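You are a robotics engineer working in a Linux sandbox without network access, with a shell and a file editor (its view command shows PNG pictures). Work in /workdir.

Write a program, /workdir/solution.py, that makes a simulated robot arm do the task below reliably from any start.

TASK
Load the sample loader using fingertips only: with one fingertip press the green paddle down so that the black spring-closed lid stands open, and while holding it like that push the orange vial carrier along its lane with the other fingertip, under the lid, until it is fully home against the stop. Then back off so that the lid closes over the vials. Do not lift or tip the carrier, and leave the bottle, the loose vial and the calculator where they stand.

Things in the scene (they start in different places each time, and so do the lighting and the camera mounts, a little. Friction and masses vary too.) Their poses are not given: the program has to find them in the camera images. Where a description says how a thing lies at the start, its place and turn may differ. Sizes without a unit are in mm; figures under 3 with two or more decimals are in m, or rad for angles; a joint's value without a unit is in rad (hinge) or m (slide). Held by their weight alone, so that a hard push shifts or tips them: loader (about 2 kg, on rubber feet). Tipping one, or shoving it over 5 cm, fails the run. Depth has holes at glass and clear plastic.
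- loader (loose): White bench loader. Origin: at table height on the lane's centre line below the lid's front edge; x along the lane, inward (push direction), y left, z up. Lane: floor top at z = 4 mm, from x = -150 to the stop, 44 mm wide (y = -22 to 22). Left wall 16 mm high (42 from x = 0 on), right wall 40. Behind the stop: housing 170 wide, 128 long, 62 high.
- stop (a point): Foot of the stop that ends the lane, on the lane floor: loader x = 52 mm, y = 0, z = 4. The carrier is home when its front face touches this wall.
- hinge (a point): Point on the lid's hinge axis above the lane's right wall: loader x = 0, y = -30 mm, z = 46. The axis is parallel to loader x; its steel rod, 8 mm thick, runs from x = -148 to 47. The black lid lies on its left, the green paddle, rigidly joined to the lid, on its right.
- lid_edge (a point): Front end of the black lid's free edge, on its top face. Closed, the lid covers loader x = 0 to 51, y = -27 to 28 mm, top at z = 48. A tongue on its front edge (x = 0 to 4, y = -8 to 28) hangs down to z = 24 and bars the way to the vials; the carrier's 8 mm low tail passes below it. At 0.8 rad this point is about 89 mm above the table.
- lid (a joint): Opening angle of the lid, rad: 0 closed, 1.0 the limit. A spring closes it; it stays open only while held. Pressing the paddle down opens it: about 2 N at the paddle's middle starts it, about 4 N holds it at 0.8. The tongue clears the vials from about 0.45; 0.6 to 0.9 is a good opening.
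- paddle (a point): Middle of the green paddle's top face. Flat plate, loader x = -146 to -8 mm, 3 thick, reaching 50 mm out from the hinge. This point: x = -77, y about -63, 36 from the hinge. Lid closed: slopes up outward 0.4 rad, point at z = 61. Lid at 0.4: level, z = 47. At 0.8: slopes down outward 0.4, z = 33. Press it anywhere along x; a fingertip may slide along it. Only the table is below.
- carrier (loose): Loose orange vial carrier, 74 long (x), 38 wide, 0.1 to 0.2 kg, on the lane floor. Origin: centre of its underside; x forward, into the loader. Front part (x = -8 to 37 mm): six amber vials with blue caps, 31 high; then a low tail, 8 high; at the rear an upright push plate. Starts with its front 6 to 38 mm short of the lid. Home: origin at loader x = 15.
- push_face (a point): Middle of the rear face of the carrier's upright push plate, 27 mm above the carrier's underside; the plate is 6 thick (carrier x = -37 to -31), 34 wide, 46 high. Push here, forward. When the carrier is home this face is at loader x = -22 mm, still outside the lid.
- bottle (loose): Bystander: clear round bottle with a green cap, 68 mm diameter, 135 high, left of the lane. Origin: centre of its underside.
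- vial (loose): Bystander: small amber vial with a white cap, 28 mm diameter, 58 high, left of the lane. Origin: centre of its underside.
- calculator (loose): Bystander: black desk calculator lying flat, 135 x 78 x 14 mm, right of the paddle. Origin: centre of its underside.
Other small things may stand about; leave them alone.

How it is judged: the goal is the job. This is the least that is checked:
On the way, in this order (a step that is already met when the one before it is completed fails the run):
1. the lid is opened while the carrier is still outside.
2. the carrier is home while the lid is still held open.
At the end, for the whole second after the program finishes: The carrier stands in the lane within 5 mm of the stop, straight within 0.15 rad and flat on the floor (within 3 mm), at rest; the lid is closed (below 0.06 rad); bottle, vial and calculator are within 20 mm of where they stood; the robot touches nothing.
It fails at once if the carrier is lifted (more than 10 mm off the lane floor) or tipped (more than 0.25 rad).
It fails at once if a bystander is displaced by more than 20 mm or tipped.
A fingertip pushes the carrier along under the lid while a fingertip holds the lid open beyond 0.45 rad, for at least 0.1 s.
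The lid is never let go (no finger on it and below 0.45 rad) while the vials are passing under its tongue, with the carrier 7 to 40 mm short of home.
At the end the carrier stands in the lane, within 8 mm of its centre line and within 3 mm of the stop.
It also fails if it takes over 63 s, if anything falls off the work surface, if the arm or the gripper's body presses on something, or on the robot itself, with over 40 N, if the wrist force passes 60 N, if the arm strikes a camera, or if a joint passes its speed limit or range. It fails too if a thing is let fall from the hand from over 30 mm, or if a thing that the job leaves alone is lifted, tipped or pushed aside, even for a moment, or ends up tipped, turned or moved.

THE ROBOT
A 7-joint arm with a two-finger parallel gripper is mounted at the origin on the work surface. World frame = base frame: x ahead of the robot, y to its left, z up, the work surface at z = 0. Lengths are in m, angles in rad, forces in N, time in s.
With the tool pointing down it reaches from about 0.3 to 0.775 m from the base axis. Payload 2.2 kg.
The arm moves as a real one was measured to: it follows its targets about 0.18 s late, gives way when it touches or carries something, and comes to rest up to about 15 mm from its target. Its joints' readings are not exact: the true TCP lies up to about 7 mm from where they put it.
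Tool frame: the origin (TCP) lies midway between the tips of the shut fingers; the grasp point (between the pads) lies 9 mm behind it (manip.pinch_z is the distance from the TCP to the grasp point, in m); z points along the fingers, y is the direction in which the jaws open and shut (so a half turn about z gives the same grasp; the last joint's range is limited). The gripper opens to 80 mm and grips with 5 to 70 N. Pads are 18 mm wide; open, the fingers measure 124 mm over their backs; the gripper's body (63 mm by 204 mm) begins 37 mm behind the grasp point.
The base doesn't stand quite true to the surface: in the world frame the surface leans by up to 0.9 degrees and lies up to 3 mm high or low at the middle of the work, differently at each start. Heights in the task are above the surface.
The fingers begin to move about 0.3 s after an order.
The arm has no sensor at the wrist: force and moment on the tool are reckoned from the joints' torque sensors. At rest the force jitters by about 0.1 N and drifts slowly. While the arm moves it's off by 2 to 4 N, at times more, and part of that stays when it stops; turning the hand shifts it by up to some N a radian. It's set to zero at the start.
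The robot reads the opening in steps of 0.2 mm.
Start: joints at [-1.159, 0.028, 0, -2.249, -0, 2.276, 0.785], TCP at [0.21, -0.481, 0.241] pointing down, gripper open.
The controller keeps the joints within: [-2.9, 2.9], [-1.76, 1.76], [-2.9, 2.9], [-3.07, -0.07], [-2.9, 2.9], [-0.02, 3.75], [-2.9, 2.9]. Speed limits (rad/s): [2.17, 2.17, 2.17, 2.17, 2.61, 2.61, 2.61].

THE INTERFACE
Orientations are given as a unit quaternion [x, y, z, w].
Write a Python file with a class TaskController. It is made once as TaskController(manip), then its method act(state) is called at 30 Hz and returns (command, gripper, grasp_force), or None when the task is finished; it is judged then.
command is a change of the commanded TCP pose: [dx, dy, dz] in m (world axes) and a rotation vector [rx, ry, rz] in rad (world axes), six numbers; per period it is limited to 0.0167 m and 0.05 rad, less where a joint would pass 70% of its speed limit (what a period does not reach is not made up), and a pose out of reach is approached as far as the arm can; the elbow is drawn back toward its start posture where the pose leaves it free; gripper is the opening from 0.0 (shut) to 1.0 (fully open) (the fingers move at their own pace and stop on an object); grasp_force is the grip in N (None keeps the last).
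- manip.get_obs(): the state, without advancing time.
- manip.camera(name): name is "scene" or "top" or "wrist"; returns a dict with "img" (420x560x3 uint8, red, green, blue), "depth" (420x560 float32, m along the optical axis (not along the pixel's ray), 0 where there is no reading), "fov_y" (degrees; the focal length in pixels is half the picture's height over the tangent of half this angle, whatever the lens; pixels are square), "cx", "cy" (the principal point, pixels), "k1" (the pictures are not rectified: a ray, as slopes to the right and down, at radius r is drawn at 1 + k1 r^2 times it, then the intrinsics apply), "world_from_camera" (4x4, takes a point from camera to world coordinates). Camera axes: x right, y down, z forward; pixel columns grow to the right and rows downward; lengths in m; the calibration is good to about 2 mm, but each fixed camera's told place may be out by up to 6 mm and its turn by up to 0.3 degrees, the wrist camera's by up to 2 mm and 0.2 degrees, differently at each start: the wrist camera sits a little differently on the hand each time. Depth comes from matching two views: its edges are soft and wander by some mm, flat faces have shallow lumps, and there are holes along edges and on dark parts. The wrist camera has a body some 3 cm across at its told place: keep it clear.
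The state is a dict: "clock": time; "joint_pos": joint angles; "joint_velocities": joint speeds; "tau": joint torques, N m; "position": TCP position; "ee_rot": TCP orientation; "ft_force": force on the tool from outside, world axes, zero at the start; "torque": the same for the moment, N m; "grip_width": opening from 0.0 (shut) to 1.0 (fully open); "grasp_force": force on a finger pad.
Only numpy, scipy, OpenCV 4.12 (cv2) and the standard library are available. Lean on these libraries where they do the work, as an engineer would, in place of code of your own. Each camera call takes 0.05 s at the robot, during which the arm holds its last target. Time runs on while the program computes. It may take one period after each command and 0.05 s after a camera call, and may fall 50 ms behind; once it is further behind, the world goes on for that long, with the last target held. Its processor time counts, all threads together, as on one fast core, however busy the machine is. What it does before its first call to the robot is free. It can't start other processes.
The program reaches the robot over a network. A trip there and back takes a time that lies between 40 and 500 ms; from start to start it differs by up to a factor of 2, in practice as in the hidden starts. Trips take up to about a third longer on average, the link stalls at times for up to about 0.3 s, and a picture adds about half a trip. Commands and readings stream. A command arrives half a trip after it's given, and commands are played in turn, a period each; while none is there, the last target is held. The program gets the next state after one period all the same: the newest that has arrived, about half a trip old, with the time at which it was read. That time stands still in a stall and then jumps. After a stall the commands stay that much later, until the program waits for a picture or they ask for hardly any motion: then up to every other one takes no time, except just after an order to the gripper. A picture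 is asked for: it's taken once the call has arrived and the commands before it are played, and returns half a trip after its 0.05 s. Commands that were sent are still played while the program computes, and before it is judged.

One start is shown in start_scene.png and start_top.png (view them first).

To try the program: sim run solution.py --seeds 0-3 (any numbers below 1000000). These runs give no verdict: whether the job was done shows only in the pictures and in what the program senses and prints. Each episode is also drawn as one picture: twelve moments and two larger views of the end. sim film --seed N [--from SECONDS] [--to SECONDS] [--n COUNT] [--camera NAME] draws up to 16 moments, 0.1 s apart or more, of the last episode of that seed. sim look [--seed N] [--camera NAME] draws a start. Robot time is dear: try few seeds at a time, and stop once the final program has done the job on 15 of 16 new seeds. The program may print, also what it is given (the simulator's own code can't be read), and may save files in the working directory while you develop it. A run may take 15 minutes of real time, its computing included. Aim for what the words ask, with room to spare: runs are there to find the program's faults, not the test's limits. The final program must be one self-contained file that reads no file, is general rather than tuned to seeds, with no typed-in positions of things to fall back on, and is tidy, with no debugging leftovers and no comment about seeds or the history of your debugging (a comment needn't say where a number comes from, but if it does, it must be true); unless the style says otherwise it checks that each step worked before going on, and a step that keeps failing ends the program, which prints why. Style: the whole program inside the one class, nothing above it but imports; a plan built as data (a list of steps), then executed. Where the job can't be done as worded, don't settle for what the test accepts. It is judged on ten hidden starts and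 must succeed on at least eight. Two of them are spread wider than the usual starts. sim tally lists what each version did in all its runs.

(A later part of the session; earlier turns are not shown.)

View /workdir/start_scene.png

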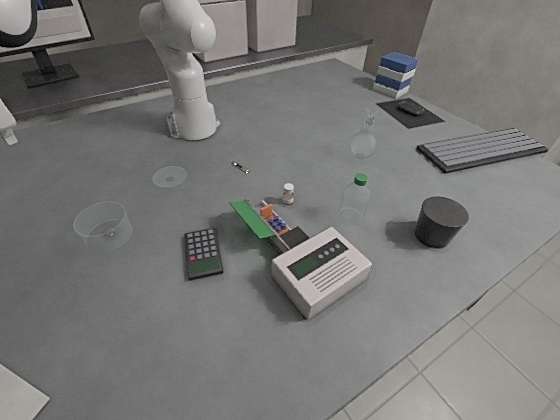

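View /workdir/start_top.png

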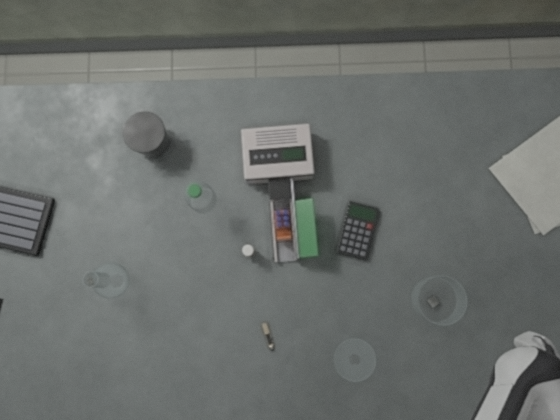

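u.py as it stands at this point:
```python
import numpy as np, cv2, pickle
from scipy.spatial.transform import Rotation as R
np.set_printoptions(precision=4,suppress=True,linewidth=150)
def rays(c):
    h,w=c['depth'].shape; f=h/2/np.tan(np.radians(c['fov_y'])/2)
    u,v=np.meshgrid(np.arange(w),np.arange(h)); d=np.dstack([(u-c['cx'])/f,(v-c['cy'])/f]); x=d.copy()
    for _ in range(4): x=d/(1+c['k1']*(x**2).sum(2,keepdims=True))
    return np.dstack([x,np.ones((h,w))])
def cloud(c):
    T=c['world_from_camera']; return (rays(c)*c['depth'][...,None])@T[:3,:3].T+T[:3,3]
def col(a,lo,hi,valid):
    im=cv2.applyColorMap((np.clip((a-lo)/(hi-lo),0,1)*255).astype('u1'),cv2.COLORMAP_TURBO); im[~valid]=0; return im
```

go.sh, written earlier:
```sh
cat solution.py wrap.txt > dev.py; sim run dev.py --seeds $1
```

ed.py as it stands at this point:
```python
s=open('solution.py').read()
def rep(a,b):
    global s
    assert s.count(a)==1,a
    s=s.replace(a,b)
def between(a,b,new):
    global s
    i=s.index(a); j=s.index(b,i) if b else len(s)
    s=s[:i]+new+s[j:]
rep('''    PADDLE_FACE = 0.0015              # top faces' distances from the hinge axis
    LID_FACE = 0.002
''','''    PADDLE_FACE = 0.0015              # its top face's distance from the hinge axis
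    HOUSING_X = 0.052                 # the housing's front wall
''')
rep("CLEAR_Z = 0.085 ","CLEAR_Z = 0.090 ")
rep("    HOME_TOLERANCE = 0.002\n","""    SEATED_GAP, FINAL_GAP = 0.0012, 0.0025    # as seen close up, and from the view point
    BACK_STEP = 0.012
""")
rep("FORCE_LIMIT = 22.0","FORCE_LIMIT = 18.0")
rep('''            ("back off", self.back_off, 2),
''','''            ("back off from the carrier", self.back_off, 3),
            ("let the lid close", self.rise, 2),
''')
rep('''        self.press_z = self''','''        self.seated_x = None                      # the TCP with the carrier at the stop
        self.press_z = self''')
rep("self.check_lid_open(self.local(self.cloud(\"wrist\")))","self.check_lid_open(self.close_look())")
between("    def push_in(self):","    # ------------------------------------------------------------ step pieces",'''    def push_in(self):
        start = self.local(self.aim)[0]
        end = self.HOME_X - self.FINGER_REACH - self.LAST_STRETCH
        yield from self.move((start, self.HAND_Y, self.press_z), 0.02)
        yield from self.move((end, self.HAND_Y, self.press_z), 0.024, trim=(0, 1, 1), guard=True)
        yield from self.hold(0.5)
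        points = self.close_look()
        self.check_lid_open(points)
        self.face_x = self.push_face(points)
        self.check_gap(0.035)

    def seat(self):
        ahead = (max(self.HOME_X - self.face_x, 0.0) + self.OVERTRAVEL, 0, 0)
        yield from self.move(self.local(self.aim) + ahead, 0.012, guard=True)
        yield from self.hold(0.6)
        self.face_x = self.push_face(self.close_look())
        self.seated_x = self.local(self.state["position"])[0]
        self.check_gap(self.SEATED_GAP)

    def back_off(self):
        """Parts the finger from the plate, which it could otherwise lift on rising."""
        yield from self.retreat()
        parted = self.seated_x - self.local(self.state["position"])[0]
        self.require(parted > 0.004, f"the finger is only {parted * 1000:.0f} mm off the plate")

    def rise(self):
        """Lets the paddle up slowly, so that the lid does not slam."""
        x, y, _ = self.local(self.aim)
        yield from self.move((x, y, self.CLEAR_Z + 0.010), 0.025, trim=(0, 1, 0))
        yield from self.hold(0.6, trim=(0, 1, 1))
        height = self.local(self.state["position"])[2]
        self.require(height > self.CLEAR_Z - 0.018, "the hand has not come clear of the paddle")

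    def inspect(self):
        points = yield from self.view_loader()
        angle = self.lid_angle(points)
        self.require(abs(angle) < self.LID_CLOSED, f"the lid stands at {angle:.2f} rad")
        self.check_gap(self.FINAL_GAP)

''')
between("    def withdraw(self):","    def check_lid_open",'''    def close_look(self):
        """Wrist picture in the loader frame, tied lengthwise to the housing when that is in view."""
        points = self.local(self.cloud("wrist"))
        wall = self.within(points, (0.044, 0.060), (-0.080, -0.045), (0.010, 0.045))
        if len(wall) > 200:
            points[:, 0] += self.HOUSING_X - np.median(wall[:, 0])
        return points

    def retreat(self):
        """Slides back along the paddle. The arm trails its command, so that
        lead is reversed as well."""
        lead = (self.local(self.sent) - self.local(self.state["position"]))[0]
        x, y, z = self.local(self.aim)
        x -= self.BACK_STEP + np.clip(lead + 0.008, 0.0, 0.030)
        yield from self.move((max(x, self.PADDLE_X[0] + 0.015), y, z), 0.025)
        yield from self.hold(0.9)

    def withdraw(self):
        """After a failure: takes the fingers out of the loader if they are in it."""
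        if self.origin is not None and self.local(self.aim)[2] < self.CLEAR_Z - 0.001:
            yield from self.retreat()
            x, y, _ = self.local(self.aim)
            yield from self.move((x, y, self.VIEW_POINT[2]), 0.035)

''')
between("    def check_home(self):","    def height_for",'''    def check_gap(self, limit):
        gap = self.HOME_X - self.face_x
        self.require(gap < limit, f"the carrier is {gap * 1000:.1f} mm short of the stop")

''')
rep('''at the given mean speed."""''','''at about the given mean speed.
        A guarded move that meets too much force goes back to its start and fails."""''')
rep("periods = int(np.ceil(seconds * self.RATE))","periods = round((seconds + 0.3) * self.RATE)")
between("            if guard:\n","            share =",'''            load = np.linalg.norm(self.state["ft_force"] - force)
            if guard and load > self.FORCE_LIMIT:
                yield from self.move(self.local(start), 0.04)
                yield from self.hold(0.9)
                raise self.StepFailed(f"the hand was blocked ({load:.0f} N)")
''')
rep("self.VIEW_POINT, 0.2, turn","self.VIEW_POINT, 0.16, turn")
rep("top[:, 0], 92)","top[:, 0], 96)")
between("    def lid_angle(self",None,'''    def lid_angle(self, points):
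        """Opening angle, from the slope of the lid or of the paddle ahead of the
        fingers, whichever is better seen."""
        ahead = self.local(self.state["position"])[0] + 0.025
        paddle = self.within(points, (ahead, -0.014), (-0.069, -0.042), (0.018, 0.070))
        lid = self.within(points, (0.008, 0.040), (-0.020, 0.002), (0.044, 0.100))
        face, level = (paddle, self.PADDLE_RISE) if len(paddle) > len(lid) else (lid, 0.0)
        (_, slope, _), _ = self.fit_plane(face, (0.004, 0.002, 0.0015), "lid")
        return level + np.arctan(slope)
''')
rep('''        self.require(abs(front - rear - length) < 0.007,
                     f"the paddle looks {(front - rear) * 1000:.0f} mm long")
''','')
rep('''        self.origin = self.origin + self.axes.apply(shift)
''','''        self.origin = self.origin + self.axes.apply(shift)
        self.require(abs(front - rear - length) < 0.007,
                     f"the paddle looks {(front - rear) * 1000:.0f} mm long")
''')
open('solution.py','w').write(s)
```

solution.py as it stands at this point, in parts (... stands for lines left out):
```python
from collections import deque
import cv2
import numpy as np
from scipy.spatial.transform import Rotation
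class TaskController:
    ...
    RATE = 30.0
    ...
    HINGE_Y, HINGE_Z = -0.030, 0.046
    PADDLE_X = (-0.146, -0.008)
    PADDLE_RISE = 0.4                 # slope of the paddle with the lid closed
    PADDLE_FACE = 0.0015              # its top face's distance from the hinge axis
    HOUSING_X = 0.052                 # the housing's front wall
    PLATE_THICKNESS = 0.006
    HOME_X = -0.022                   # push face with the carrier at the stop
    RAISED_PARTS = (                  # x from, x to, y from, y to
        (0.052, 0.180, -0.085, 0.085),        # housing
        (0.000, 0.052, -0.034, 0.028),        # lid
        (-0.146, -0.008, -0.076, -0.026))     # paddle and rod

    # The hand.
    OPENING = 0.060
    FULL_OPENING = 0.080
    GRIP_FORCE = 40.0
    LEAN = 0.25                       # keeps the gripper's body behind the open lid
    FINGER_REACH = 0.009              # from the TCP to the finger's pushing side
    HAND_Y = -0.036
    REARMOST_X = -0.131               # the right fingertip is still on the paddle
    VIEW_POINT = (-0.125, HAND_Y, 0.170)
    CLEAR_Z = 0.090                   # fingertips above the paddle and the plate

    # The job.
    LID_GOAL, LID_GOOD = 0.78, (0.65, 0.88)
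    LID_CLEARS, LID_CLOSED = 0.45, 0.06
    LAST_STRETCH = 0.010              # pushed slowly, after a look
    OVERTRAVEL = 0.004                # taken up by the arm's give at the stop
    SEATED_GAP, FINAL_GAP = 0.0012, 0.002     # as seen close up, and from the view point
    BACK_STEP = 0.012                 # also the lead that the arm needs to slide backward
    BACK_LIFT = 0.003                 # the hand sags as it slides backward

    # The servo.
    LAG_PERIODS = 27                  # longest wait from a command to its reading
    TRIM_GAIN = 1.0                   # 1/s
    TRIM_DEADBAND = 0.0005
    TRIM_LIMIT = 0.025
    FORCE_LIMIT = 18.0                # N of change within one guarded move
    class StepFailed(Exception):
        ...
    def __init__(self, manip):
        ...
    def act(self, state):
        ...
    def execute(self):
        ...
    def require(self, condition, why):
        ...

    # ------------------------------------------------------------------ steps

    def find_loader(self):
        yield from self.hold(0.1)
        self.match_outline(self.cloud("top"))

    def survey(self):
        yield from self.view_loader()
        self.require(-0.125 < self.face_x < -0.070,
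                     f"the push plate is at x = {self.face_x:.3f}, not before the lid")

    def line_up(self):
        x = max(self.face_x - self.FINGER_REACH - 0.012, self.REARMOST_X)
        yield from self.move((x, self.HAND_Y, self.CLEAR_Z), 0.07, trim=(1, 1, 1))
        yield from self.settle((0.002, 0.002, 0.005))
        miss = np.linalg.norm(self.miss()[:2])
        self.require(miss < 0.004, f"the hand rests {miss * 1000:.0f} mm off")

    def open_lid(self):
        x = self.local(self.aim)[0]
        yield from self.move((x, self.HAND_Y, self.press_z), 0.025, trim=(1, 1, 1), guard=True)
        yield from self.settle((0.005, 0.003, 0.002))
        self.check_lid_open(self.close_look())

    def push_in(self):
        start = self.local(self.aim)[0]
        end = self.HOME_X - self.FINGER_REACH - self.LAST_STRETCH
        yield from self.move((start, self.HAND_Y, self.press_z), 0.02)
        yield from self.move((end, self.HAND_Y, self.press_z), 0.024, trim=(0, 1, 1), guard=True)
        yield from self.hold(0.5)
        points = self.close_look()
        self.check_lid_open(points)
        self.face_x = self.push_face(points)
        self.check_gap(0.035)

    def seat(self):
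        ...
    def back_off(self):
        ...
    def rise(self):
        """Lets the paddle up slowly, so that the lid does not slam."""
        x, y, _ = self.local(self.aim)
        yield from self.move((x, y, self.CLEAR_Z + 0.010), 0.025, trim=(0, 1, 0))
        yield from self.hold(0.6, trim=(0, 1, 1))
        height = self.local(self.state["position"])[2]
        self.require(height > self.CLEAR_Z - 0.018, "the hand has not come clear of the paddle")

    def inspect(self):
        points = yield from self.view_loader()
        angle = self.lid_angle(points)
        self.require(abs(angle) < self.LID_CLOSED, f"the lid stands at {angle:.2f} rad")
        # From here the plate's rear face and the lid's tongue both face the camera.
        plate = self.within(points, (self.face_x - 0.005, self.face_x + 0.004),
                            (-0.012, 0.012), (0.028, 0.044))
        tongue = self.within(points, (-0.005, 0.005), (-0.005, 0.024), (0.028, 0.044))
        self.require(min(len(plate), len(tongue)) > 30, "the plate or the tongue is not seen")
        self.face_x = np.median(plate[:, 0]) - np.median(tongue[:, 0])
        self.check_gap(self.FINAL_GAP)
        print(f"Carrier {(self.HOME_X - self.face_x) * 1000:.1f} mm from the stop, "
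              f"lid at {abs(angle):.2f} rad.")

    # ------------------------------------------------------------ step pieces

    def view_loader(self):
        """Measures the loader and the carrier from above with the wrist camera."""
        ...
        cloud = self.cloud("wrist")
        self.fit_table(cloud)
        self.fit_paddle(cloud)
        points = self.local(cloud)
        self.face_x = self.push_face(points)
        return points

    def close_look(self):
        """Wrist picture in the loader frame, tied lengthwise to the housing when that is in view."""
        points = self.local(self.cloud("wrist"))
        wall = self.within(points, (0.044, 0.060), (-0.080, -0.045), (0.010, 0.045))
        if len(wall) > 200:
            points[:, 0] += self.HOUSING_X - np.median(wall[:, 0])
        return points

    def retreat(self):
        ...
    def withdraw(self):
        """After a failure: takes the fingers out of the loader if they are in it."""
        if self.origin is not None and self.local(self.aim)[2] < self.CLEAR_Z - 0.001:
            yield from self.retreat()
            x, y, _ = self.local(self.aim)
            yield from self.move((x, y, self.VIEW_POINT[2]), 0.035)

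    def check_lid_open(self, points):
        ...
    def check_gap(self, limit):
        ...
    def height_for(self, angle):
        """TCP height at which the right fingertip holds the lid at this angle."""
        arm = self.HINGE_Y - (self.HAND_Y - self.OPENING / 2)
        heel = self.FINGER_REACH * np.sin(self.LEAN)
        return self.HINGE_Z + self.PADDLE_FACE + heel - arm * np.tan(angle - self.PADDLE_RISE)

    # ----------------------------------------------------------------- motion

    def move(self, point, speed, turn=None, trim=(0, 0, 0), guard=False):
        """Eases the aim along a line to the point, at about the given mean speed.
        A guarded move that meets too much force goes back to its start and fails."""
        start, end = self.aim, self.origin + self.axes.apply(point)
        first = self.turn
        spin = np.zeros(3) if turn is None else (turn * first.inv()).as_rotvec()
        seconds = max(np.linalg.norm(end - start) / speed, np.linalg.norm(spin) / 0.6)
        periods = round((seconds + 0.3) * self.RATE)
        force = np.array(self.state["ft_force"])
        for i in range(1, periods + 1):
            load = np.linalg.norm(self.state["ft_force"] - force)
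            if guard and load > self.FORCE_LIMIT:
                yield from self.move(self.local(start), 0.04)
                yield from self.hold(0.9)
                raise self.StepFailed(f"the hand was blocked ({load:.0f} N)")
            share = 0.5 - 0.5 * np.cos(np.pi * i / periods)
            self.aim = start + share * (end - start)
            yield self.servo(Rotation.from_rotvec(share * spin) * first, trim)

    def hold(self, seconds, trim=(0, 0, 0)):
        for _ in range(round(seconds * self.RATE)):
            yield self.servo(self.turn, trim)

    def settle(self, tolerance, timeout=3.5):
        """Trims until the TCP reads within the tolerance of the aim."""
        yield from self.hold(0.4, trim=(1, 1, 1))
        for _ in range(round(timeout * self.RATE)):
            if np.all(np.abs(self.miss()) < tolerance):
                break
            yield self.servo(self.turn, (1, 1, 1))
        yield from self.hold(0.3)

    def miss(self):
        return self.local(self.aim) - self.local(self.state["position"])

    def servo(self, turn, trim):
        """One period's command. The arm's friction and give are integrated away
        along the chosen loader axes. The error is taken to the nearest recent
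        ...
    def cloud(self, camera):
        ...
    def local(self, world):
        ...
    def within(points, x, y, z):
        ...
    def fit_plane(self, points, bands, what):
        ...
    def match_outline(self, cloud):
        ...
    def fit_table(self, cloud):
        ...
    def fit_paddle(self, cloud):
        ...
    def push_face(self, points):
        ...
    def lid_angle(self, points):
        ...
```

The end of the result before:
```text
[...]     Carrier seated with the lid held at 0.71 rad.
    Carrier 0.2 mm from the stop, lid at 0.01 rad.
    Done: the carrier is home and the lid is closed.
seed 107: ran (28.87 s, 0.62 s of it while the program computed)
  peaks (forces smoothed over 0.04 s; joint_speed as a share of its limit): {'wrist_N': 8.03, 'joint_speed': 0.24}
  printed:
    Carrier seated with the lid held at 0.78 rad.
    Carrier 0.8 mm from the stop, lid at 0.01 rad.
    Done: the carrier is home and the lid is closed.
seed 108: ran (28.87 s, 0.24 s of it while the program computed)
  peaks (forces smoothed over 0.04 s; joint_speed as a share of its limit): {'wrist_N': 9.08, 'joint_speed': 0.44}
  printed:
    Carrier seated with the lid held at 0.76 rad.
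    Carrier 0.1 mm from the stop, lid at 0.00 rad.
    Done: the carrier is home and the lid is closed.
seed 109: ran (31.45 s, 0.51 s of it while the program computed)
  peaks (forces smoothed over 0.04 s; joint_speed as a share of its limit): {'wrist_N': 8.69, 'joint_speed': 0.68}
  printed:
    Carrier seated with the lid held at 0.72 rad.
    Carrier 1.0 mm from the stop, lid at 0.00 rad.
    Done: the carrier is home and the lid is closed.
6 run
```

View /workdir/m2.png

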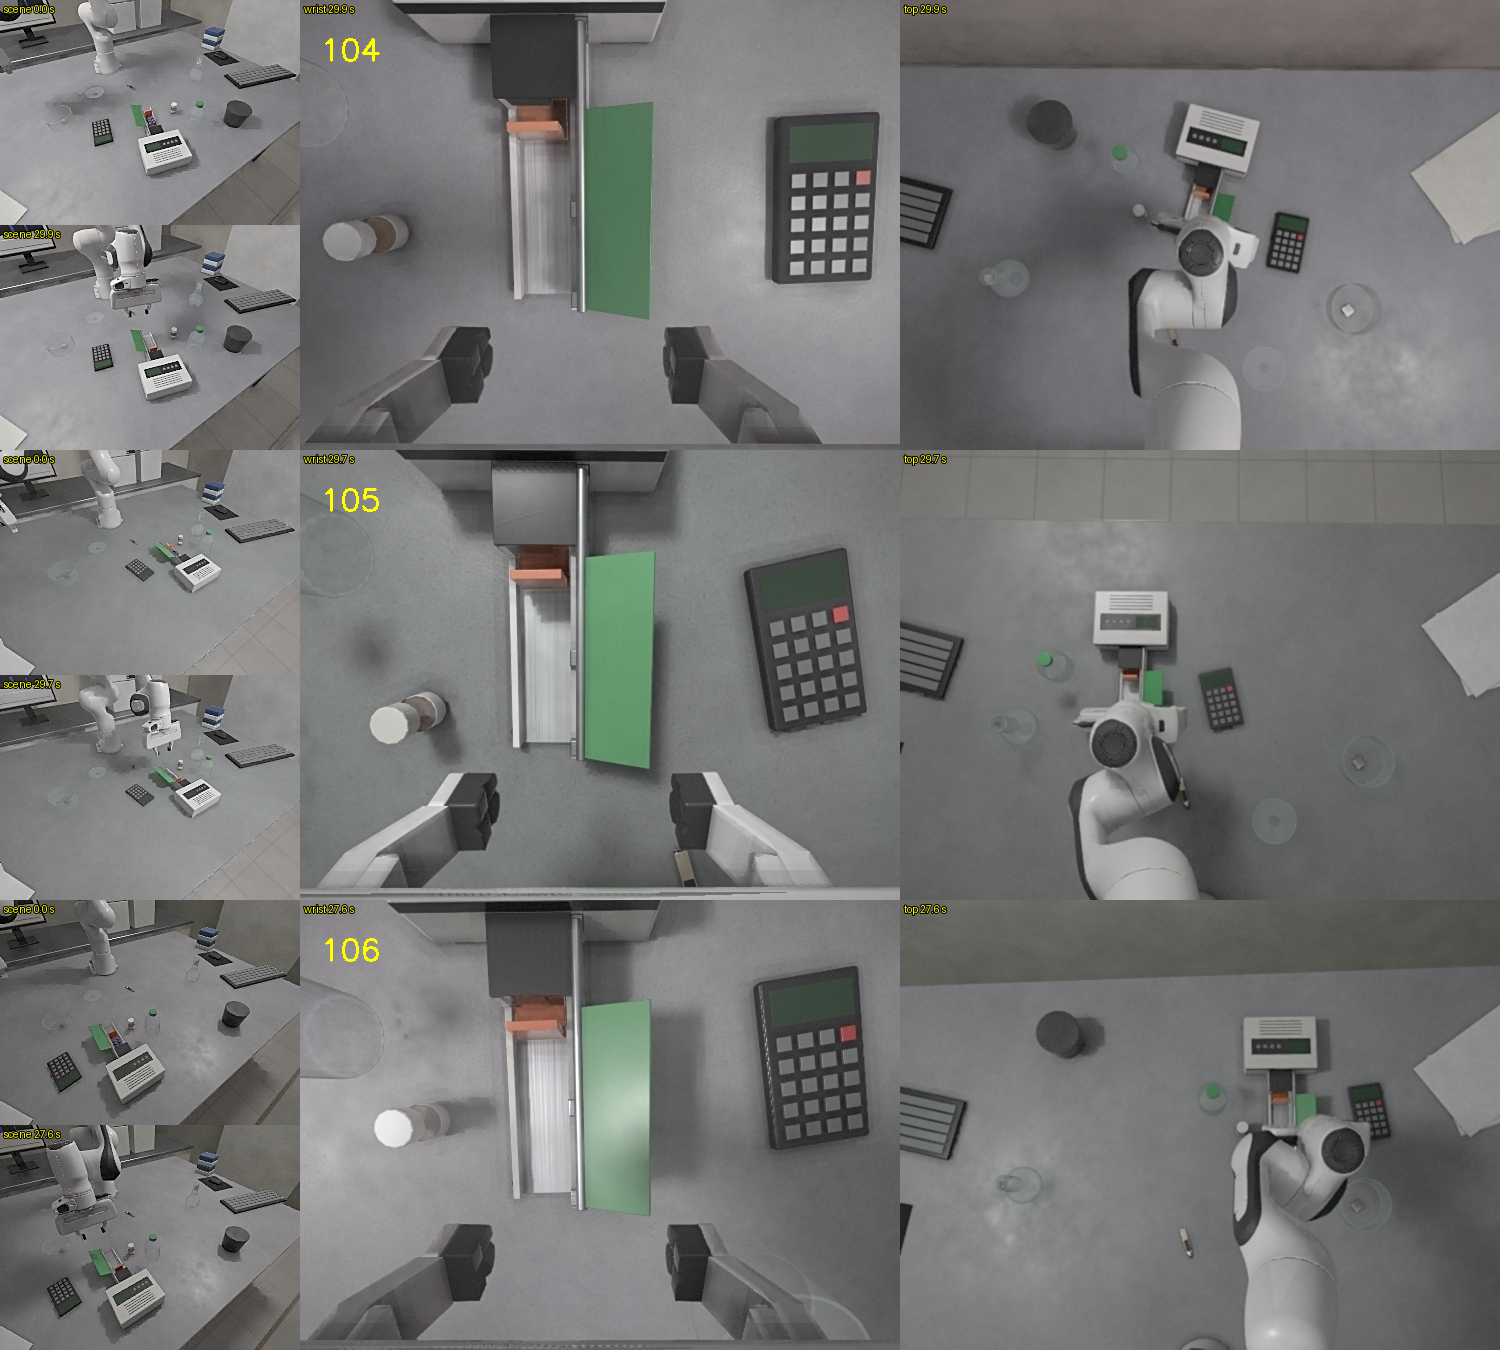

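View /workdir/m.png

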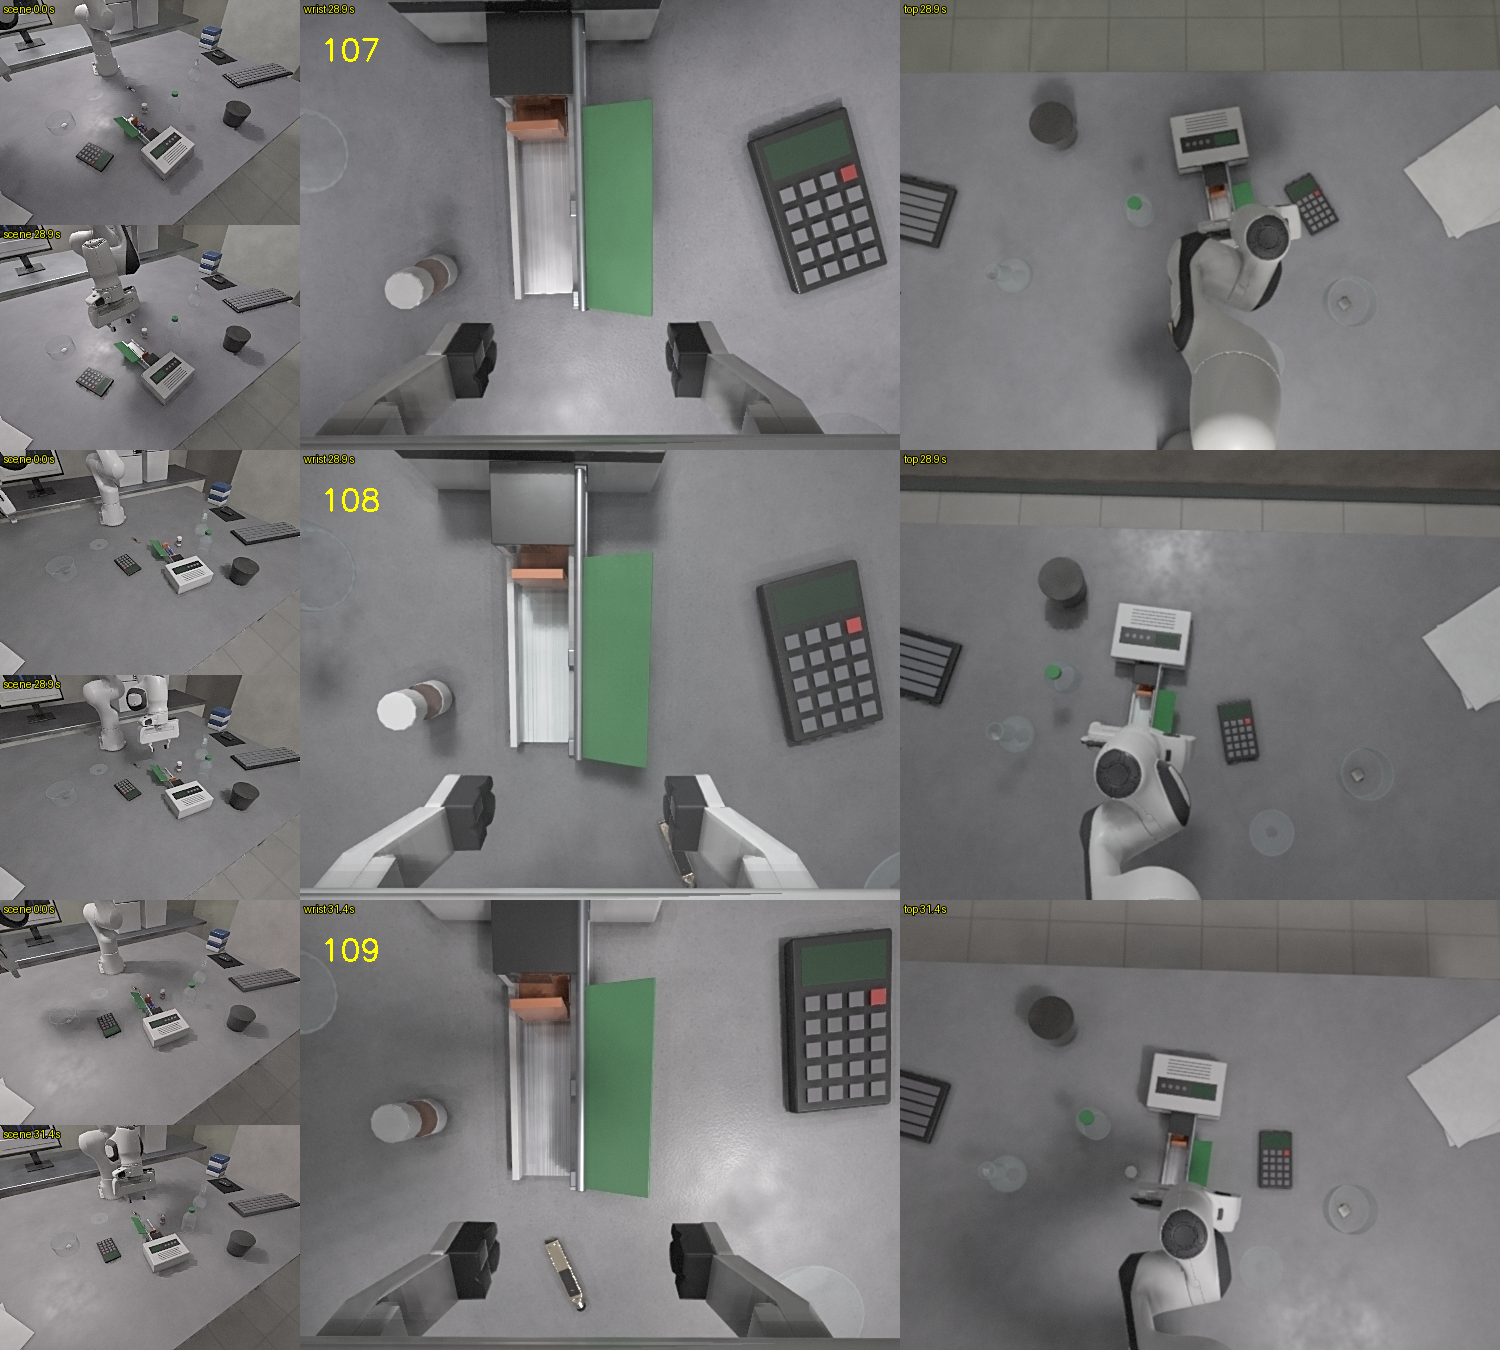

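```bash
cd /workdir; sh go.sh 109; f=$(ls -t d/r_*|head -1); python3 -c "
from u import *
log,pics,(o,A)=pickle.load(open('$f','rb'))
np.set_printoptions(precision=2)
L=lambda p:(A.inv().apply(p-o)*1000).round(0)
for i,(st,aim,sent,step) in enumerate(log):
  if i%10==0: print('%.1f'%st['clock'],step[:8],L(aim),L(sent),L(st['position']),st['joint_pos'],abs(st['joint_velocities']).argmax()+1,abs(st['joint_velocities']).max().round(2))
"
```

```text
seed 109: ran (31.27 s, 0.68 s of it while the program computed)
  peaks (forces smoothed over 0.04 s; joint_speed as a share of its limit): {'wrist_N': 8.71, 'joint_speed': 0.68}
  printed:
       5.1 survey the loader: o [0.529 0.019 0.007] yaw -0.112 shift [ 6.3  5.7 -0. ] -0.007
       5.1 survey the loader: face -93.8 tcp [-132.2  -50.1  164.8]
       13.7 open the lid: lid 0.673 tcp [-110.1  -34.4   37.3]
       18.2 push the carrier in: lid 0.711 tcp [-57.5 -37.1  34.7]
       18.2 push the carrier in: face -47.6 tcp [-57.5 -37.1  34.7]
       21.9 seat the carrier: face -22.1 tcp [-31.5 -36.9  34.4]
       21.9 seat the carrier: lid 0.713 tcp [-31.5 -36.9  34.4]
    Carrier seated with the lid held at 0.71 rad.
       29.8 inspect the result: o [0.529 0.021 0.007] yaw -0.113 shift [-0.   1.9  0. ] -0.002
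       29.8 inspect the result: face -23.9 tcp [-123.6  -36.5  164.1]
       29.8 inspect the result: lid 0.002 tcp [-123.6  -36.5  164.1]
    Carrier 0.9 mm from the stop, lid at 0.00 rad.
    Done: the carrier is home and the lid is closed.
    /workdir/d/r_528_19.pkl
seed 109 drawn, picture: /workdir/pics/film_19_109.png
1 run
0.0 find the [-256. -538.  229.] [-256. -538.  229.] [-256. -538.  229.] [-1.16  0.03  0.   -2.25  0.    2.28  0.79] 5 0.0
1.0 survey t [-254. -531.  228.] [-254. -531.  228.] [-256. -538.  229.] [-1.16  0.03  0.   -2.25  0.    2.28  0.79] 2 0.0
1.3 survey t [-247. -503.  224.] [-247. -503.  224.] [-253. -536.  229.] [-1.16  0.03  0.   -2.25 -0.    2.28  0.79] 3 0.03
1.6 survey t [-234. -457.  218.] [-234. -457.  218.] [-243. -514.  222.] [-1.14  0.    0.02 -2.3  -0.    2.3   0.78] 4 0.27
2.0 survey t [-218. -395.  210.] [-218. -395.  210.] [-230. -471.  216.] [-1.09 -0.07  0.05 -2.41  0.01  2.35  0.76] 4 0.4
2.3 survey t [-200. -325.  201.] [-200. -325.  201.] [-212. -409.  208.] [-1.02 -0.17  0.09 -2.55  0.04  2.43  0.71] 4 0.43
2.6 survey t [-181. -252.  191.] [-181. -252.  191.] [-192. -338.  199.] [-0.91 -0.26  0.13 -2.69  0.1   2.5   0.67] 1 0.4
3.0 survey t [-163. -182.  182.] [-163. -182.  182.] [-173. -262.  189.] [-0.76 -0.33  0.18 -2.8   0.17  2.59  0.65] 1 0.46
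3.3 survey t [-147. -122.  174.] [-147. -122.  174.] [-156. -189.  181.] [-0.61 -0.36  0.25 -2.87  0.23  2.67  0.65] 1 0.41
3.6 survey t [-135.  -77.  169.] [-135.  -77.  169.] [-144. -128.  177.] [-0.5  -0.36  0.32 -2.9   0.27  2.74  0.65] 1 0.28
4.0 survey t [-129.  -52.  165.] [-129.  -52.  165.] [-135.  -84.  173.] [-0.43 -0.33  0.39 -2.91  0.29  2.81  0.65] 6 0.18
4.3 survey t [-127.  -46.  164.] [-127.  -46.  164.] [-133.  -58.  167.] [-0.4  -0.3   0.43 -2.91  0.29  2.85  0.66] 6 0.09
4.6 survey t [-127.  -46.  164.] [-127.  -46.  164.] [-132.  -51.  165.] [-0.39 -0.29  0.44 -2.91  0.29  2.87  0.66] 6 0.0
5.3 line up  [-127.  -46.  162.] [-126.  -46.  162.] [-132.  -50.  165.] [-0.38 -0.29  0.44 -2.91  0.29  2.87  0.66] 5 0.0
5.6 line up  [-124.  -43.  143.] [-122.  -42.  143.] [-132.  -50.  164.] [-0.38 -0.28  0.44 -2.91  0.29  2.88  0.67] 6 0.1
6.0 line up  [-119.  -40.  116.] [-116.  -38.  117.] [-129.  -45.  149.] [-0.39 -0.22  0.45 -2.9   0.24  2.95  0.71] 5 0.32
6.3 line up  [-116.  -37.   95.] [-111.  -35.   96.] [-125.  -41.  123.] [-0.5  -0.1   0.52 -2.89 -0.02  3.05  0.9 ] 5 1.49
6.6 line up  [-115.  -36.   90.] [-109.  -34.   91.] [-119.  -38.  102.] [-0.58  0.02  0.47 -2.84 -0.55  3.09  1.3 ] 5 1.08
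7.0 line up  [-115.  -36.   90.] [-109.  -34.   91.] [-116.  -38.   94.] [-0.5   0.07  0.36 -2.81 -0.67  3.1   1.4 ] 1 0.21
7.3 line up  [-115.  -36.   90.] [-109.  -34.   91.] [-115.  -37.   93.] [-0.44  0.07  0.3  -2.81 -0.67  3.1   1.4 ] 1 0.15
7.6 open the [-115.  -36.   88.] [-109.  -34.   88.] [-115.  -36.   93.] [-0.4   0.07  0.26 -2.81 -0.66  3.11  1.4 ] 1 0.15
8.0 open the [-115.  -36.   81.] [-109.  -34.   80.] [-115.  -37.   92.] [-0.33  0.07  0.19 -2.81 -0.66  3.11  1.4 ] 3 0.27
8.3 open the [-115.  -36.   71.] [-109.  -34.   70.] [-116.  -37.   88.] [-0.25  0.09  0.11 -2.8  -0.69  3.13  1.43] 3 0.35
8.6 open the [-115.  -36.   60.] [-109.  -34.   59.] [-116.  -37.   79.] [-0.13  0.12 -0.03 -2.79 -0.77  3.15  1.5 ] 3 0.45
9.0 open the [-115.  -36.   49.] [-109.  -34.   48.] [-116.  -36.   68.] [ 0.02  0.17 -0.18 -2.77 -0.81  3.2   1.54] 1 0.44
9.3 open the [-115.  -36.   41.] [-109.  -33.   40.] [-116.  -38.   59.] [ 0.14  0.21 -0.3  -2.76 -0.8   3.24  1.54] 1 0.27
9.6 open the [-115.  -36.   36.] [-108.  -33.   35.] [-115.  -36.   50.] [ 0.2   0.25 -0.35 -2.76 -0.74  3.27  1.52] 5 0.27
10.0 open the [-115.  -36.   35.] [-108.  -33.   35.] [-114.  -36.   43.] [ 0.22  0.28 -0.35 -2.76 -0.65  3.29  1.47] 5 0.22
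10.3 open the [-115.  -36.   35.] [-109.  -33.   35.] [-113.  -35.   40.] [ 0.23  0.29 -0.34 -2.76 -0.58  3.3   1.41] 5 0.2
10.6 open the [-115.  -36.   35.] [-110.  -33.   34.] [-110.  -35.   40.] [ 0.23  0.3  -0.33 -2.76 -0.52  3.3   1.36] 5 0.19
11.0 open the [-115.  -36.   35.] [-111.  -33.   32.] [-110.  -35.   39.] [ 0.23  0.3  -0.31 -2.76 -0.46  3.3   1.31] 5 0.17
11.3 open the [-115.  -36.   35.] [-113.  -34.   32.] [-110.  -35.   38.] [ 0.23  0.3  -0.3  -2.77 -0.4   3.3   1.27] 5 0.15
11.6 open the [-115.  -36.   35.] [-115.  -34.   31.] [-110.  -34.   38.] [ 0.22  0.3  -0.29 -2.77 -0.36  3.31  1.23] 5 0.13
12.0 open the [-115.  -36.   35.] [-116.  -34.   30.] [-110.  -34.   37.] [ 0.22  0.3  -0.27 -2.77 -0.32  3.32  1.19] 5 0.11
12.3 open the [-115.  -36.   35.] [-118.  -35.   30.] [-110.  -34.   37.] [ 0.21  0.3  -0.26 -2.78 -0.28  3.32  1.16] 5 0.09
12.6 open the [-115.  -36.   35.] [-119.  -35.   29.] [-110.  -34.   37.] [ 0.2   0.3  -0.25 -2.78 -0.25  3.33  1.14] 5 0.08
13.0 open the [-115.  -36.   35.] [-120.  -35.   29.] [-110.  -34.   37.] [ 0.2   0.3  -0.23 -2.78 -0.23  3.33  1.12] 5 0.07
13.3 open the [-115.  -36.   35.] [-121.  -36.   29.] [-110.  -34.   37.] [ 0.19  0.3  -0.22 -2.79 -0.21  3.34  1.1 ] 5 0.06
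14.1 push the [-115.  -36.   35.] [-121.  -36.   29.] [-110.  -34.   37.] [ 0.18  0.3  -0.21 -2.79 -0.18  3.34  1.07] 5 0.03
14.4 push the [-113.  -36.   35.] [-118.  -36.   28.] [-110.  -34.   37.] [ 0.18  0.3  -0.2  -2.79 -0.17  3.34  1.06] 5 0.04
14.7 push the [-107.  -36.   35.] [-113.  -36.   28.] [-110.  -34.   37.] [ 0.17  0.3  -0.19 -2.79 -0.15  3.34  1.05] 3 0.04
15.1 push the [-99. -36.  35.] [-105.  -37.   28.] [-110.  -35.   37.] [ 0.15  0.3  -0.18 -2.79 -0.14  3.34  1.04] 1 0.05
15.4 push the [-89. -36.  35.] [-94. -37.  27.] [-109.  -35.   37.] [ 0.14  0.3  -0.16 -2.79 -0.13  3.34  1.03] 3 0.06
15.7 push the [-77. -36.  35.] [-83. -37.  27.] [-106.  -35.   35.] [ 0.12  0.31 -0.14 -2.77 -0.12  3.33  1.02] 4 0.09
16.1 push the [-66. -36.  35.] [-72. -37.  27.] [-95. -37.  35.] [ 0.1   0.32 -0.13 -2.74 -0.12  3.31  1.01] 4 0.1
16.4 push the [-56. -36.  35.] [-62. -37.  27.] [-84. -37.  35.] [ 0.09  0.33 -0.11 -2.71 -0.11  3.29  1.  ] 4 0.1
16.7 push the [-48. -36.  35.] [-54. -37.  27.] [-73. -37.  35.] [ 0.08  0.34 -0.1  -2.68 -0.1   3.27  0.99] 4 0.09
17.1 push the [-43. -36.  35.] [-49. -36.  27.] [-65. -37.  35.] [ 0.07  0.35 -0.1  -2.65 -0.09  3.25  0.98] 4 0.06
17.4 push the [-41. -36.  35.] [-47. -36.  27.] [-60. -37.  35.] [ 0.06  0.36 -0.09 -2.64 -0.09  3.24  0.98] 4 0.03
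17.7 push the [-41. -36.  35.] [-47. -36.  27.] [-58. -37.  35.] [ 0.06  0.36 -0.09 -2.63 -0.08  3.24  0.97] 5 0.02
18.4 seat the [-41. -36.  35.] [-47. -36.  27.] [-58. -37.  35.] [ 0.06  0.36 -0.09 -2.63 -0.07  3.24  0.97] 1 0.0
18.7 seat the [-39. -36.  35.] [-44. -36.  27.] [-57. -37.  35.] [ 0.06  0.36 -0.09 -2.63 -0.07  3.24  0.96] 5 0.01
19.1 seat the [-35. -36.  35.] [-41. -36.  27.] [-56. -37.  35.] [ 0.06  0.36 -0.09 -2.62 -0.07  3.23  0.96] 4 0.03
19.4 seat the [-30. -36.  35.] [-36. -36.  27.] [-52. -37.  35.] [ 0.06  0.37 -0.09 -2.61 -0.06  3.23  0.96] 4 0.04
19.7 seat the [-24. -36.  35.] [-30. -36.  27.] [-47. -37.  35.] [ 0.06  0.37 -0.08 -2.6  -0.06  3.22  0.95] 4 0.05
20.1 seat the [-19. -36.  35.] [-25. -36.  27.] [-42. -37.  35.] [ 0.06  0.38 -0.08 -2.58 -0.06  3.21  0.95] 4 0.05
20.4 seat the [-15. -36.  35.] [-20. -36.  27.] [-36. -37.  35.] [ 0.05  0.39 -0.08 -2.56 -0.06  3.2   0.95] 4 0.05
20.7 seat the [-12. -36.  35.] [-18. -36.  27.] [-32. -37.  35.] [ 0.05  0.39 -0.08 -2.55 -0.06  3.19  0.95] 6 0.04
21.1 seat the [-11. -36.  35.] [-17. -36.  27.] [-32. -37.  34.] [ 0.05  0.39 -0.08 -2.55 -0.05  3.18  0.94] 6 0.01
21.4 seat the [-11. -36.  35.] [-17. -36.  27.] [-32. -37.  34.] [ 0.05  0.39 -0.08 -2.55 -0.05  3.18  0.94] 5 0.0
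22.0 back off [-12. -36.  35.] [-18. -36.  27.] [-32. -37.  34.] [ 0.05  0.39 -0.07 -2.55 -0.05  3.18  0.94] 7 0.0
22.3 back off [-17. -36.  36.] [-23. -36.  28.] [-32. -37.  34.] [ 0.05  0.39 -0.07 -2.55 -0.05  3.18  0.94] 6 0.0
22.7 back off [-27. -36.  37.] [-33. -36.  28.] [-32. -37.  34.] [ 0.05  0.39 -0.07 -2.55 -0.05  3.18  0.94] 2 0.0
23.0 back off [-38. -36.  37.] [-43. -36.  29.] [-32. -37.  34.] [ 0.05  0.39 -0.07 -2.55 -0.05  3.18  0.94] 5 0.0
23.3 back off [-46. -36.  38.] [-52. -36.  30.] [-33. -37.  34.] [ 0.05  0.39 -0.07 -2.55 -0.05  3.2   0.94] 6 0.08
23.7 back off [-50. -36.  38.] [-56. -36.  30.] [-36. -37.  33.] [ 0.05  0.39 -0.07 -2.57 -0.05  3.22  0.93] 4 0.05
24.0 back off [-50. -36.  38.] [-56. -36.  30.] [-40. -37.  32.] [ 0.05  0.39 -0.07 -2.58 -0.05  3.23  0.93] 4 0.02
24.3 back off [-50. -36.  38.] [-56. -36.  30.] [-41. -37.  32.] [ 0.05  0.39 -0.07 -2.58 -0.04  3.23  0.93] 7 0.0
24.7 let the  [-50. -36.  38.] [-56. -36.  30.] [-41. -37.  32.] [ 0.05  0.39 -0.07 -2.58 -0.04  3.23  0.93] 5 0.0
25.0 let the  [-50. -36.  41.] [-56. -36.  33.] [-41. -37.  32.] [ 0.05  0.39 -0.07 -2.58 -0.04  3.23  0.93] 5 0.01
25.3 let the  [-50. -36.  48.] [-56. -36.  40.] [-41. -38.  34.] [ 0.05  0.39 -0.07 -2.58 -0.04  3.23  0.93] 2 0.03
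25.7 let the  [-50. -36.  58.] [-56. -35.  50.] [-42. -38.  39.] [ 0.05  0.37 -0.07 -2.6  -0.04  3.23  0.93] 2 0.07
26.0 let the  [-50. -36.  70.] [-56. -35.  62.] [-43. -37.  48.] [ 0.06  0.34 -0.08 -2.61 -0.04  3.21  0.93] 2 0.11
26.3 let the  [-50. -36.  81.] [-56. -35.  73.] [-44. -35.  59.] [ 0.07  0.3  -0.09 -2.62 -0.04  3.18  0.93] 2 0.11
26.7 let the  [-50. -36.  91.] [-56. -36.  83.] [-46. -33.  69.] [ 0.09  0.26 -0.1  -2.62 -0.04  3.14  0.93] 6 0.1
27.0 let the  [-50. -36.  97.] [-56. -36.  89.] [-47. -34.  77.] [ 0.1   0.23 -0.11 -2.63 -0.04  3.12  0.93] 2 0.09
27.3 let the  [-50. -36. 100.] [-56. -37.  92.] [-47. -35.  84.] [ 0.1   0.21 -0.11 -2.64 -0.04  3.1   0.93] 2 0.06
27.7 let the  [-50. -36. 100.] [-56. -37.  93.] [-48. -35.  88.] [ 0.1   0.2  -0.11 -2.64 -0.04  3.09  0.93] 2 0.01
28.0 inspect  [-50. -36. 100.] [-56. -37.  95.] [-48. -35.  88.] [ 0.1   0.2  -0.11 -2.64 -0.04  3.09  0.93] 2 0.01
28.3 inspect  [-75. -36. 123.] [-81. -37. 119.] [-48. -35.  91.] [ 0.1   0.19 -0.11 -2.64 -0.04  3.08  0.93] 2 0.05
28.7 inspect  [-114.  -36.  160.] [-120.  -37.  155.] [-63. -37. 107.] [ 0.13  0.11 -0.16 -2.7  -0.15  3.05  1.  ] 5 0.67
29.0 inspect  [-125.  -36.  170.] [-131.  -37.  165.] [-101.  -34.  146.] [ 0.13 -0.11 -0.17 -2.82 -0.29  2.96  1.12] 2 0.65
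29.3 inspect  [-125.  -36.  170.] [-131.  -37.  165.] [-122.  -35.  165.] [ 0.12 -0.24 -0.16 -2.88 -0.31  2.9   1.13] 2 0.08
```

```bash
cd /workdir; cat > kin.py <<'E'
import os;os.environ['OPENBLAS_NUM_THREADS']='1'
from u import *
a=[0,0,0,.0825,-.0825,0,.088];d=[.333,0,.316,0,.384,0,0];al=np.array([0,-1,1,1,-1,1,1])*np.pi/2
q0=np.array([-1.159,.028,0,-2.249,0,2.276,.785]);vl=np.array([2.17]*4+[2.61]*3)
lo=np.array([-2.9,-1.76,-2.9,-3.07,-2.9,-.02,-2.9]);hi=np.array([2.9,1.76,2.9,-.07,2.9,3.75,2.9])
E=np.eye(4);E[:3,:3]=R.from_euler('z',-np.pi/4).as_matrix();E[2,3]=.107+.112
def fk(q):
    T=np.eye(4);Z=[];O=[]
    for i in range(7):
        c,s,ca,sa=np.cos(q[i]),np.sin(q[i]),np.cos(al[i]),np.sin(al[i])
        T=T@np.array([[c,-s,0,a[i]],[s*ca,c*ca,-sa,-d[i]*sa],[s*sa,c*sa,ca,d[i]*ca],[0,0,0,1]]);Z.append(T[:3,2]);O.append(T[:3,3])
    T=T@E;Z=np.array(Z);return T,np.r_[np.cross(Z,T[:3,3]-O).T,Z.T]
def sim(x,y,yaw,lean,view,vd,vi,k=.3):
    A=R.from_euler('z',yaw);o=np.array([x,y,0]);H=A*R.from_euler('y',-lean)*R.from_euler('x',np.pi)
    q=q0.copy();T,J=fk(q);p=T[:3,3];r=R.from_matrix(T[:3,:3]);out=[];m4=0
    for pt,v,w in((view,.16,1),((-.125,-.036,.09),vd,1.5),((-.125,-.036,.035),.025,2),((-.03,-.036,.035),.02,1),((-.045,-.036,.1),.025,1),(view,vi,0)):
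        e=o+A.apply(pt);n=int((np.linalg.norm(e-p)/v+.3)*30);rv=(H*r.inv()).as_rotvec();pk=0
        for i in range(1,n+int(w*30)):
            s=.5-.5*np.cos(np.pi*min(i/n,1));T,J=fk(q)
            er=np.r_[p+s*(e-p)-T[:3,3],(R.from_rotvec(rv*s)*r*R.from_matrix(T[:3,:3]).inv()).as_rotvec()]
            Ji=np.linalg.pinv(J);dq=Ji@er+(np.eye(7)-Ji@J)@(q0-q)*k/30
            pk=max(pk,(abs(dq)*30/vl).max());q=np.clip(q+dq,lo,hi);m4=min(m4,q[3])
        out.append(pk);p,r=e,H
    return np.array(out),m4
print(fk(q0)[0][:3,3],sim(.529,.019,-.11,.25,(-.125,-.036,.17),.07,.16))
from multiprocessing import Pool
def job(c):
    S=''
    for x in(.46,.49,.52,.56):
        r=[sim(x,y,w,*c) for y,w in((0,-.3),(.03,0),(0,.3),(-.12,-.3),(.12,.3),(.12,-.3))]
        S+='\n  x %.2f peak %s q4 %.2f'%(x,np.max([i[0] for i in r],0).round(2),min(i[1] for i in r))
    return str(c)+S
for s in Pool(4).map(job,[(.25,(-.125,-.036,.17),.07,.16),(.25,(-.125,-.036,.17),.03,.05),(.15,(-.108,-.036,.17),.03,.05),(.1,(-.10,-.036,.17),.03,.05)]): print(s)
E
python3 kin.py
```

```text
[ 0.2101 -0.4809  0.2411] (array([0.2095, 1.6149, 0.2279, 0.0521, 0.1034, 1.0653]), np.float64(-2.912914107174404))
(0.25, (-0.125, -0.036, 0.17), 0.07, 0.16)
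  x 0.46 peak [0.59 2.47 0.78 0.14 0.25 3.84] q4 -3.07
  x 0.49 peak [0.26 1.17 0.46 0.81 0.78 3.57] q4 -3.05
  x 0.52 peak [0.24 6.35 0.26 1.27 0.95 2.21] q4 -2.99
  x 0.56 peak [0.21 0.78 0.13 0.05 0.07 0.75] q4 -2.91
(0.25, (-0.125, -0.036, 0.17), 0.03, 0.05)
  x 0.46 peak [0.59 0.82 0.78 0.14 0.25 1.2 ] q4 -3.07
  x 0.49 peak [0.26 0.57 0.46 0.81 0.78 1.08] q4 -3.05
  x 0.52 peak [0.24 3.07 0.26 1.27 0.95 0.71] q4 -2.99
  x 0.56 peak [0.21 0.36 0.14 0.06 0.06 0.29] q4 -2.91
(0.15, (-0.108, -0.036, 0.17), 0.03, 0.05)
  x 0.46 peak [0.26 0.18 2.12 1.89 0.23 0.5 ] q4 -3.03
  x 0.49 peak [0.23 0.34 0.34 0.07 0.08 0.23] q4 -2.97
  x 0.52 peak [0.21 0.24 0.18 0.06 0.06 0.2 ] q4 -2.91
  x 0.56 peak [0.18 0.14 0.11 0.04 0.05 0.14] q4 -2.84
(0.1, (-0.1, -0.036, 0.17), 0.03, 0.05)
  x 0.46 peak [0.24 0.12 0.76 0.07 0.09 0.2 ] q4 -3.00
  x 0.49 peak [0.21 0.19 0.27 0.05 0.06 0.2 ] q4 -2.93
  x 0.52 peak [0.19 0.15 0.14 0.04 0.05 0.16] q4 -2.87
  x 0.56 peak [0.17 0.09 0.09 0.04 0.05 0.12] q4 -2.80
```

```bash
cd /workdir; cat > ed4.py <<'E'
exec(open('ed.py').read().split("rep('''    PADDLE_FACE")[0])
rep("    LEAN = 0.25                       # keeps the gripper's body behind the open lid\n",
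"""    START_LEAN = 0.10                 # more, close to the base, nears a wrist singularity
    HOME_LEAN = 0.20                  # keeps the gripper's body behind the open lid
""")
rep("(-0.125, HAND_Y, 0.170)","(-0.100, HAND_Y, 0.170)")
rep("    CLEAR_Z = 0.090                   # fingertips above the paddle and the plate\n",
"    CLEAR_Z = 0.090                   # fingertips above the paddle and the plate\n    END_Z = 0.120\n")
rep("0.0012, 0.002     # as seen close up, and from the view point","0.0012, 0.002     # as seen while pushing, and from above")
between("    def survey(self):","    def open_lid",'''    def survey(self):
        """Measures the loader and the carrier from above with the wrist camera."""
        yield from self.move(self.VIEW_POINT, 0.16, lean=self.START_LEAN)
        yield from self.hold(0.6)
        cloud = self.cloud("wrist")
        self.fit_table(cloud)
        self.fit_paddle(cloud)
        self.face_x = self.push_face(self.local(cloud))
        self.require(-0.125 < self.face_x < -0.070,
                     f"the push plate is at x = {self.face_x:.3f}, not before the lid")

    def line_up(self):
        x = max(self.face_x - self.FINGER_REACH - 0.012, self.REARMOST_X)
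        yield from self.move((x, self.HAND_Y, self.CLEAR_Z), 0.04,
                             lean=self.START_LEAN, trim=(1, 1, 1))
        yield from self.settle((0.002, 0.002, 0.005))
        miss = np.linalg.norm(self.miss()[:2])
        self.require(miss < 0.004, f"the hand rests {miss * 1000:.0f} mm off")

''')
rep("self.settle((0.005, 0.003, 0.002))","self.settle((np.inf, 0.003, 0.002))")
rep('''0.024, trim=(0, 1, 1), guard=True)''','''0.024,
                             lean=self.HOME_LEAN, trim=(0, 1, 1), guard=True)''')
rep("self.CLEAR_Z + 0.010), 0.025","self.END_Z), 0.025")
rep("height > self.CLEAR_Z - 0.018","height > self.CLEAR_Z")
between("    def inspect(self):","    def close_look",'''    def inspect(self):
        yield from self.hold(0.3)
        points = self.close_look()
        angle = abs(self.lid_angle(points))
        self.require(angle < self.LID_CLOSED, f"the lid stands at {angle:.2f} rad")
        self.face_x = self.push_face(points)
        self.check_gap(self.FINAL_GAP)
        print(f"Carrier {(self.HOME_X - self.face_x) * 1000:.1f} mm from the stop, "
              f"lid at {angle:.2f} rad.")

    # ------------------------------------------------------------ step pieces

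''')
rep("(x, y, self.VIEW_POINT[2]), 0.035)","(x, y, self.END_Z), 0.025)")
rep("np.sin(self.LEAN)","np.sin(self.START_LEAN)")
rep("speed, turn=None,","speed, lean=None,")
rep('''at about the given mean speed.
''','''at about the given mean speed,
        and the hand to the given lean (fingertips leading, jaws across the lane).
''')
rep('''        first = self.turn
        spin = np.zeros(3) if turn is None else (turn * first.inv()).as_rotvec()
''','''        first = last = self.turn
        if lean is not None:
            last = self.axes * Rotation.from_euler("xy", (np.pi, -lean))
        spin = (last * first.inv()).as_rotvec()
''')
between("    def settle(self","        yield from self.hold(0.3)\n\n    def miss",'''    def settle(self, tolerance, timeout=3.5):
        """Trims until the TCP reads within the tolerance of the aim; an axis
        with an infinite tolerance is left alone."""
        trim = np.isfinite(tolerance)
        yield from self.hold(0.4, trim)
        for _ in range(round(timeout * self.RATE)):
            if np.all(np.abs(self.miss()) < tolerance):
                break
            yield self.servo(self.turn, trim)
''')
open('solution.py','w').write(s)
k=open('kin.py').read()
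k=k.replace("for pt,v,w in((view,.16,1),((-.125,-.036,.09),vd,1.5),((-.125,-.036,.035),.025,2),((-.03,-.036,.035),.02,1),((-.045,-.036,.1),.025,1),(view,vi,0)):\n",
"for pt,v,w,le in((view,.16,1,lean),((-.125,-.036,.09),vd,1.5,lean),((-.125,-.036,.035),.025,2,lean),((-.03,-.036,.035),.02,1,vi),((-.045,-.036,.12),.025,1,vi)):\n        H=A*R.from_euler('xy',(np.pi,-le))\n")
k=k[:k.index("for s in Pool")]+"for s in Pool(4).map(job,[(.1,(-.10,-.036,.17),.04,.2),(.05,(-.10,-.036,.17),.04,.2),(.05,(-.10,-.036,.17),.04,.16),(.1,(-.10,-.036,.17),.04,.16)]): print(s)"
open('kin2.py','w').write(k)
E
python3 ed4.py; python3 kin2.py; python3 -c "
from u import *
print((R.from_euler('xy',(np.pi,-.2)).inv()*R.from_euler('y',-.2)*R.from_euler('x',np.pi)).magnitude())"
```

```text
[ 0.2101 -0.4809  0.2411] (array([0.2095, 1.6149, 0.2279, 0.0979, 0.0757]), np.float64(-2.912914107174404))
(0.1, (-0.1, -0.036, 0.17), 0.04, 0.2)
  x 0.46 peak [0.24 0.16 0.76 0.03 0.19] q4 -3.00
  x 0.49 peak [0.21 0.24 0.27 0.04 0.11] q4 -2.93
  x 0.52 peak [0.19 0.2  0.14 0.03 0.08] q4 -2.87
  x 0.56 peak [0.17 0.12 0.09 0.04 0.05] q4 -2.80
(0.05, (-0.1, -0.036, 0.17), 0.04, 0.2)
  x 0.46 peak [0.23 0.12 0.39 0.05 0.18] q4 -2.97
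  x 0.49 peak [0.21 0.16 0.2  0.05 0.11] q4 -2.91
  x 0.52 peak [0.19 0.15 0.11 0.04 0.08] q4 -2.85
  x 0.56 peak [0.17 0.1  0.07 0.03 0.05] q4 -2.78
(0.05, (-0.1, -0.036, 0.17), 0.04, 0.16)
  x 0.46 peak [0.23 0.12 0.39 0.03 0.13] q4 -2.97
  x 0.49 peak [0.21 0.16 0.2  0.03 0.09] q4 -2.91
  x 0.52 peak [0.19 0.15 0.11 0.03 0.06] q4 -2.85
  x 0.56 peak [0.17 0.1  0.07 0.04 0.05] q4 -2.78
(0.1, (-0.1, -0.036, 0.17), 0.04, 0.16)
  x 0.46 peak [0.24 0.16 0.76 0.04 0.13] q4 -3.00
  x 0.49 peak [0.21 0.24 0.27 0.04 0.09] q4 -2.93
  x 0.52 peak [0.19 0.2  0.14 0.04 0.06] q4 -2.87
  x 0.56 peak [0.17 0.12 0.09 0.04 0.05] q4 -2.80
2.470000460860417e-32
```

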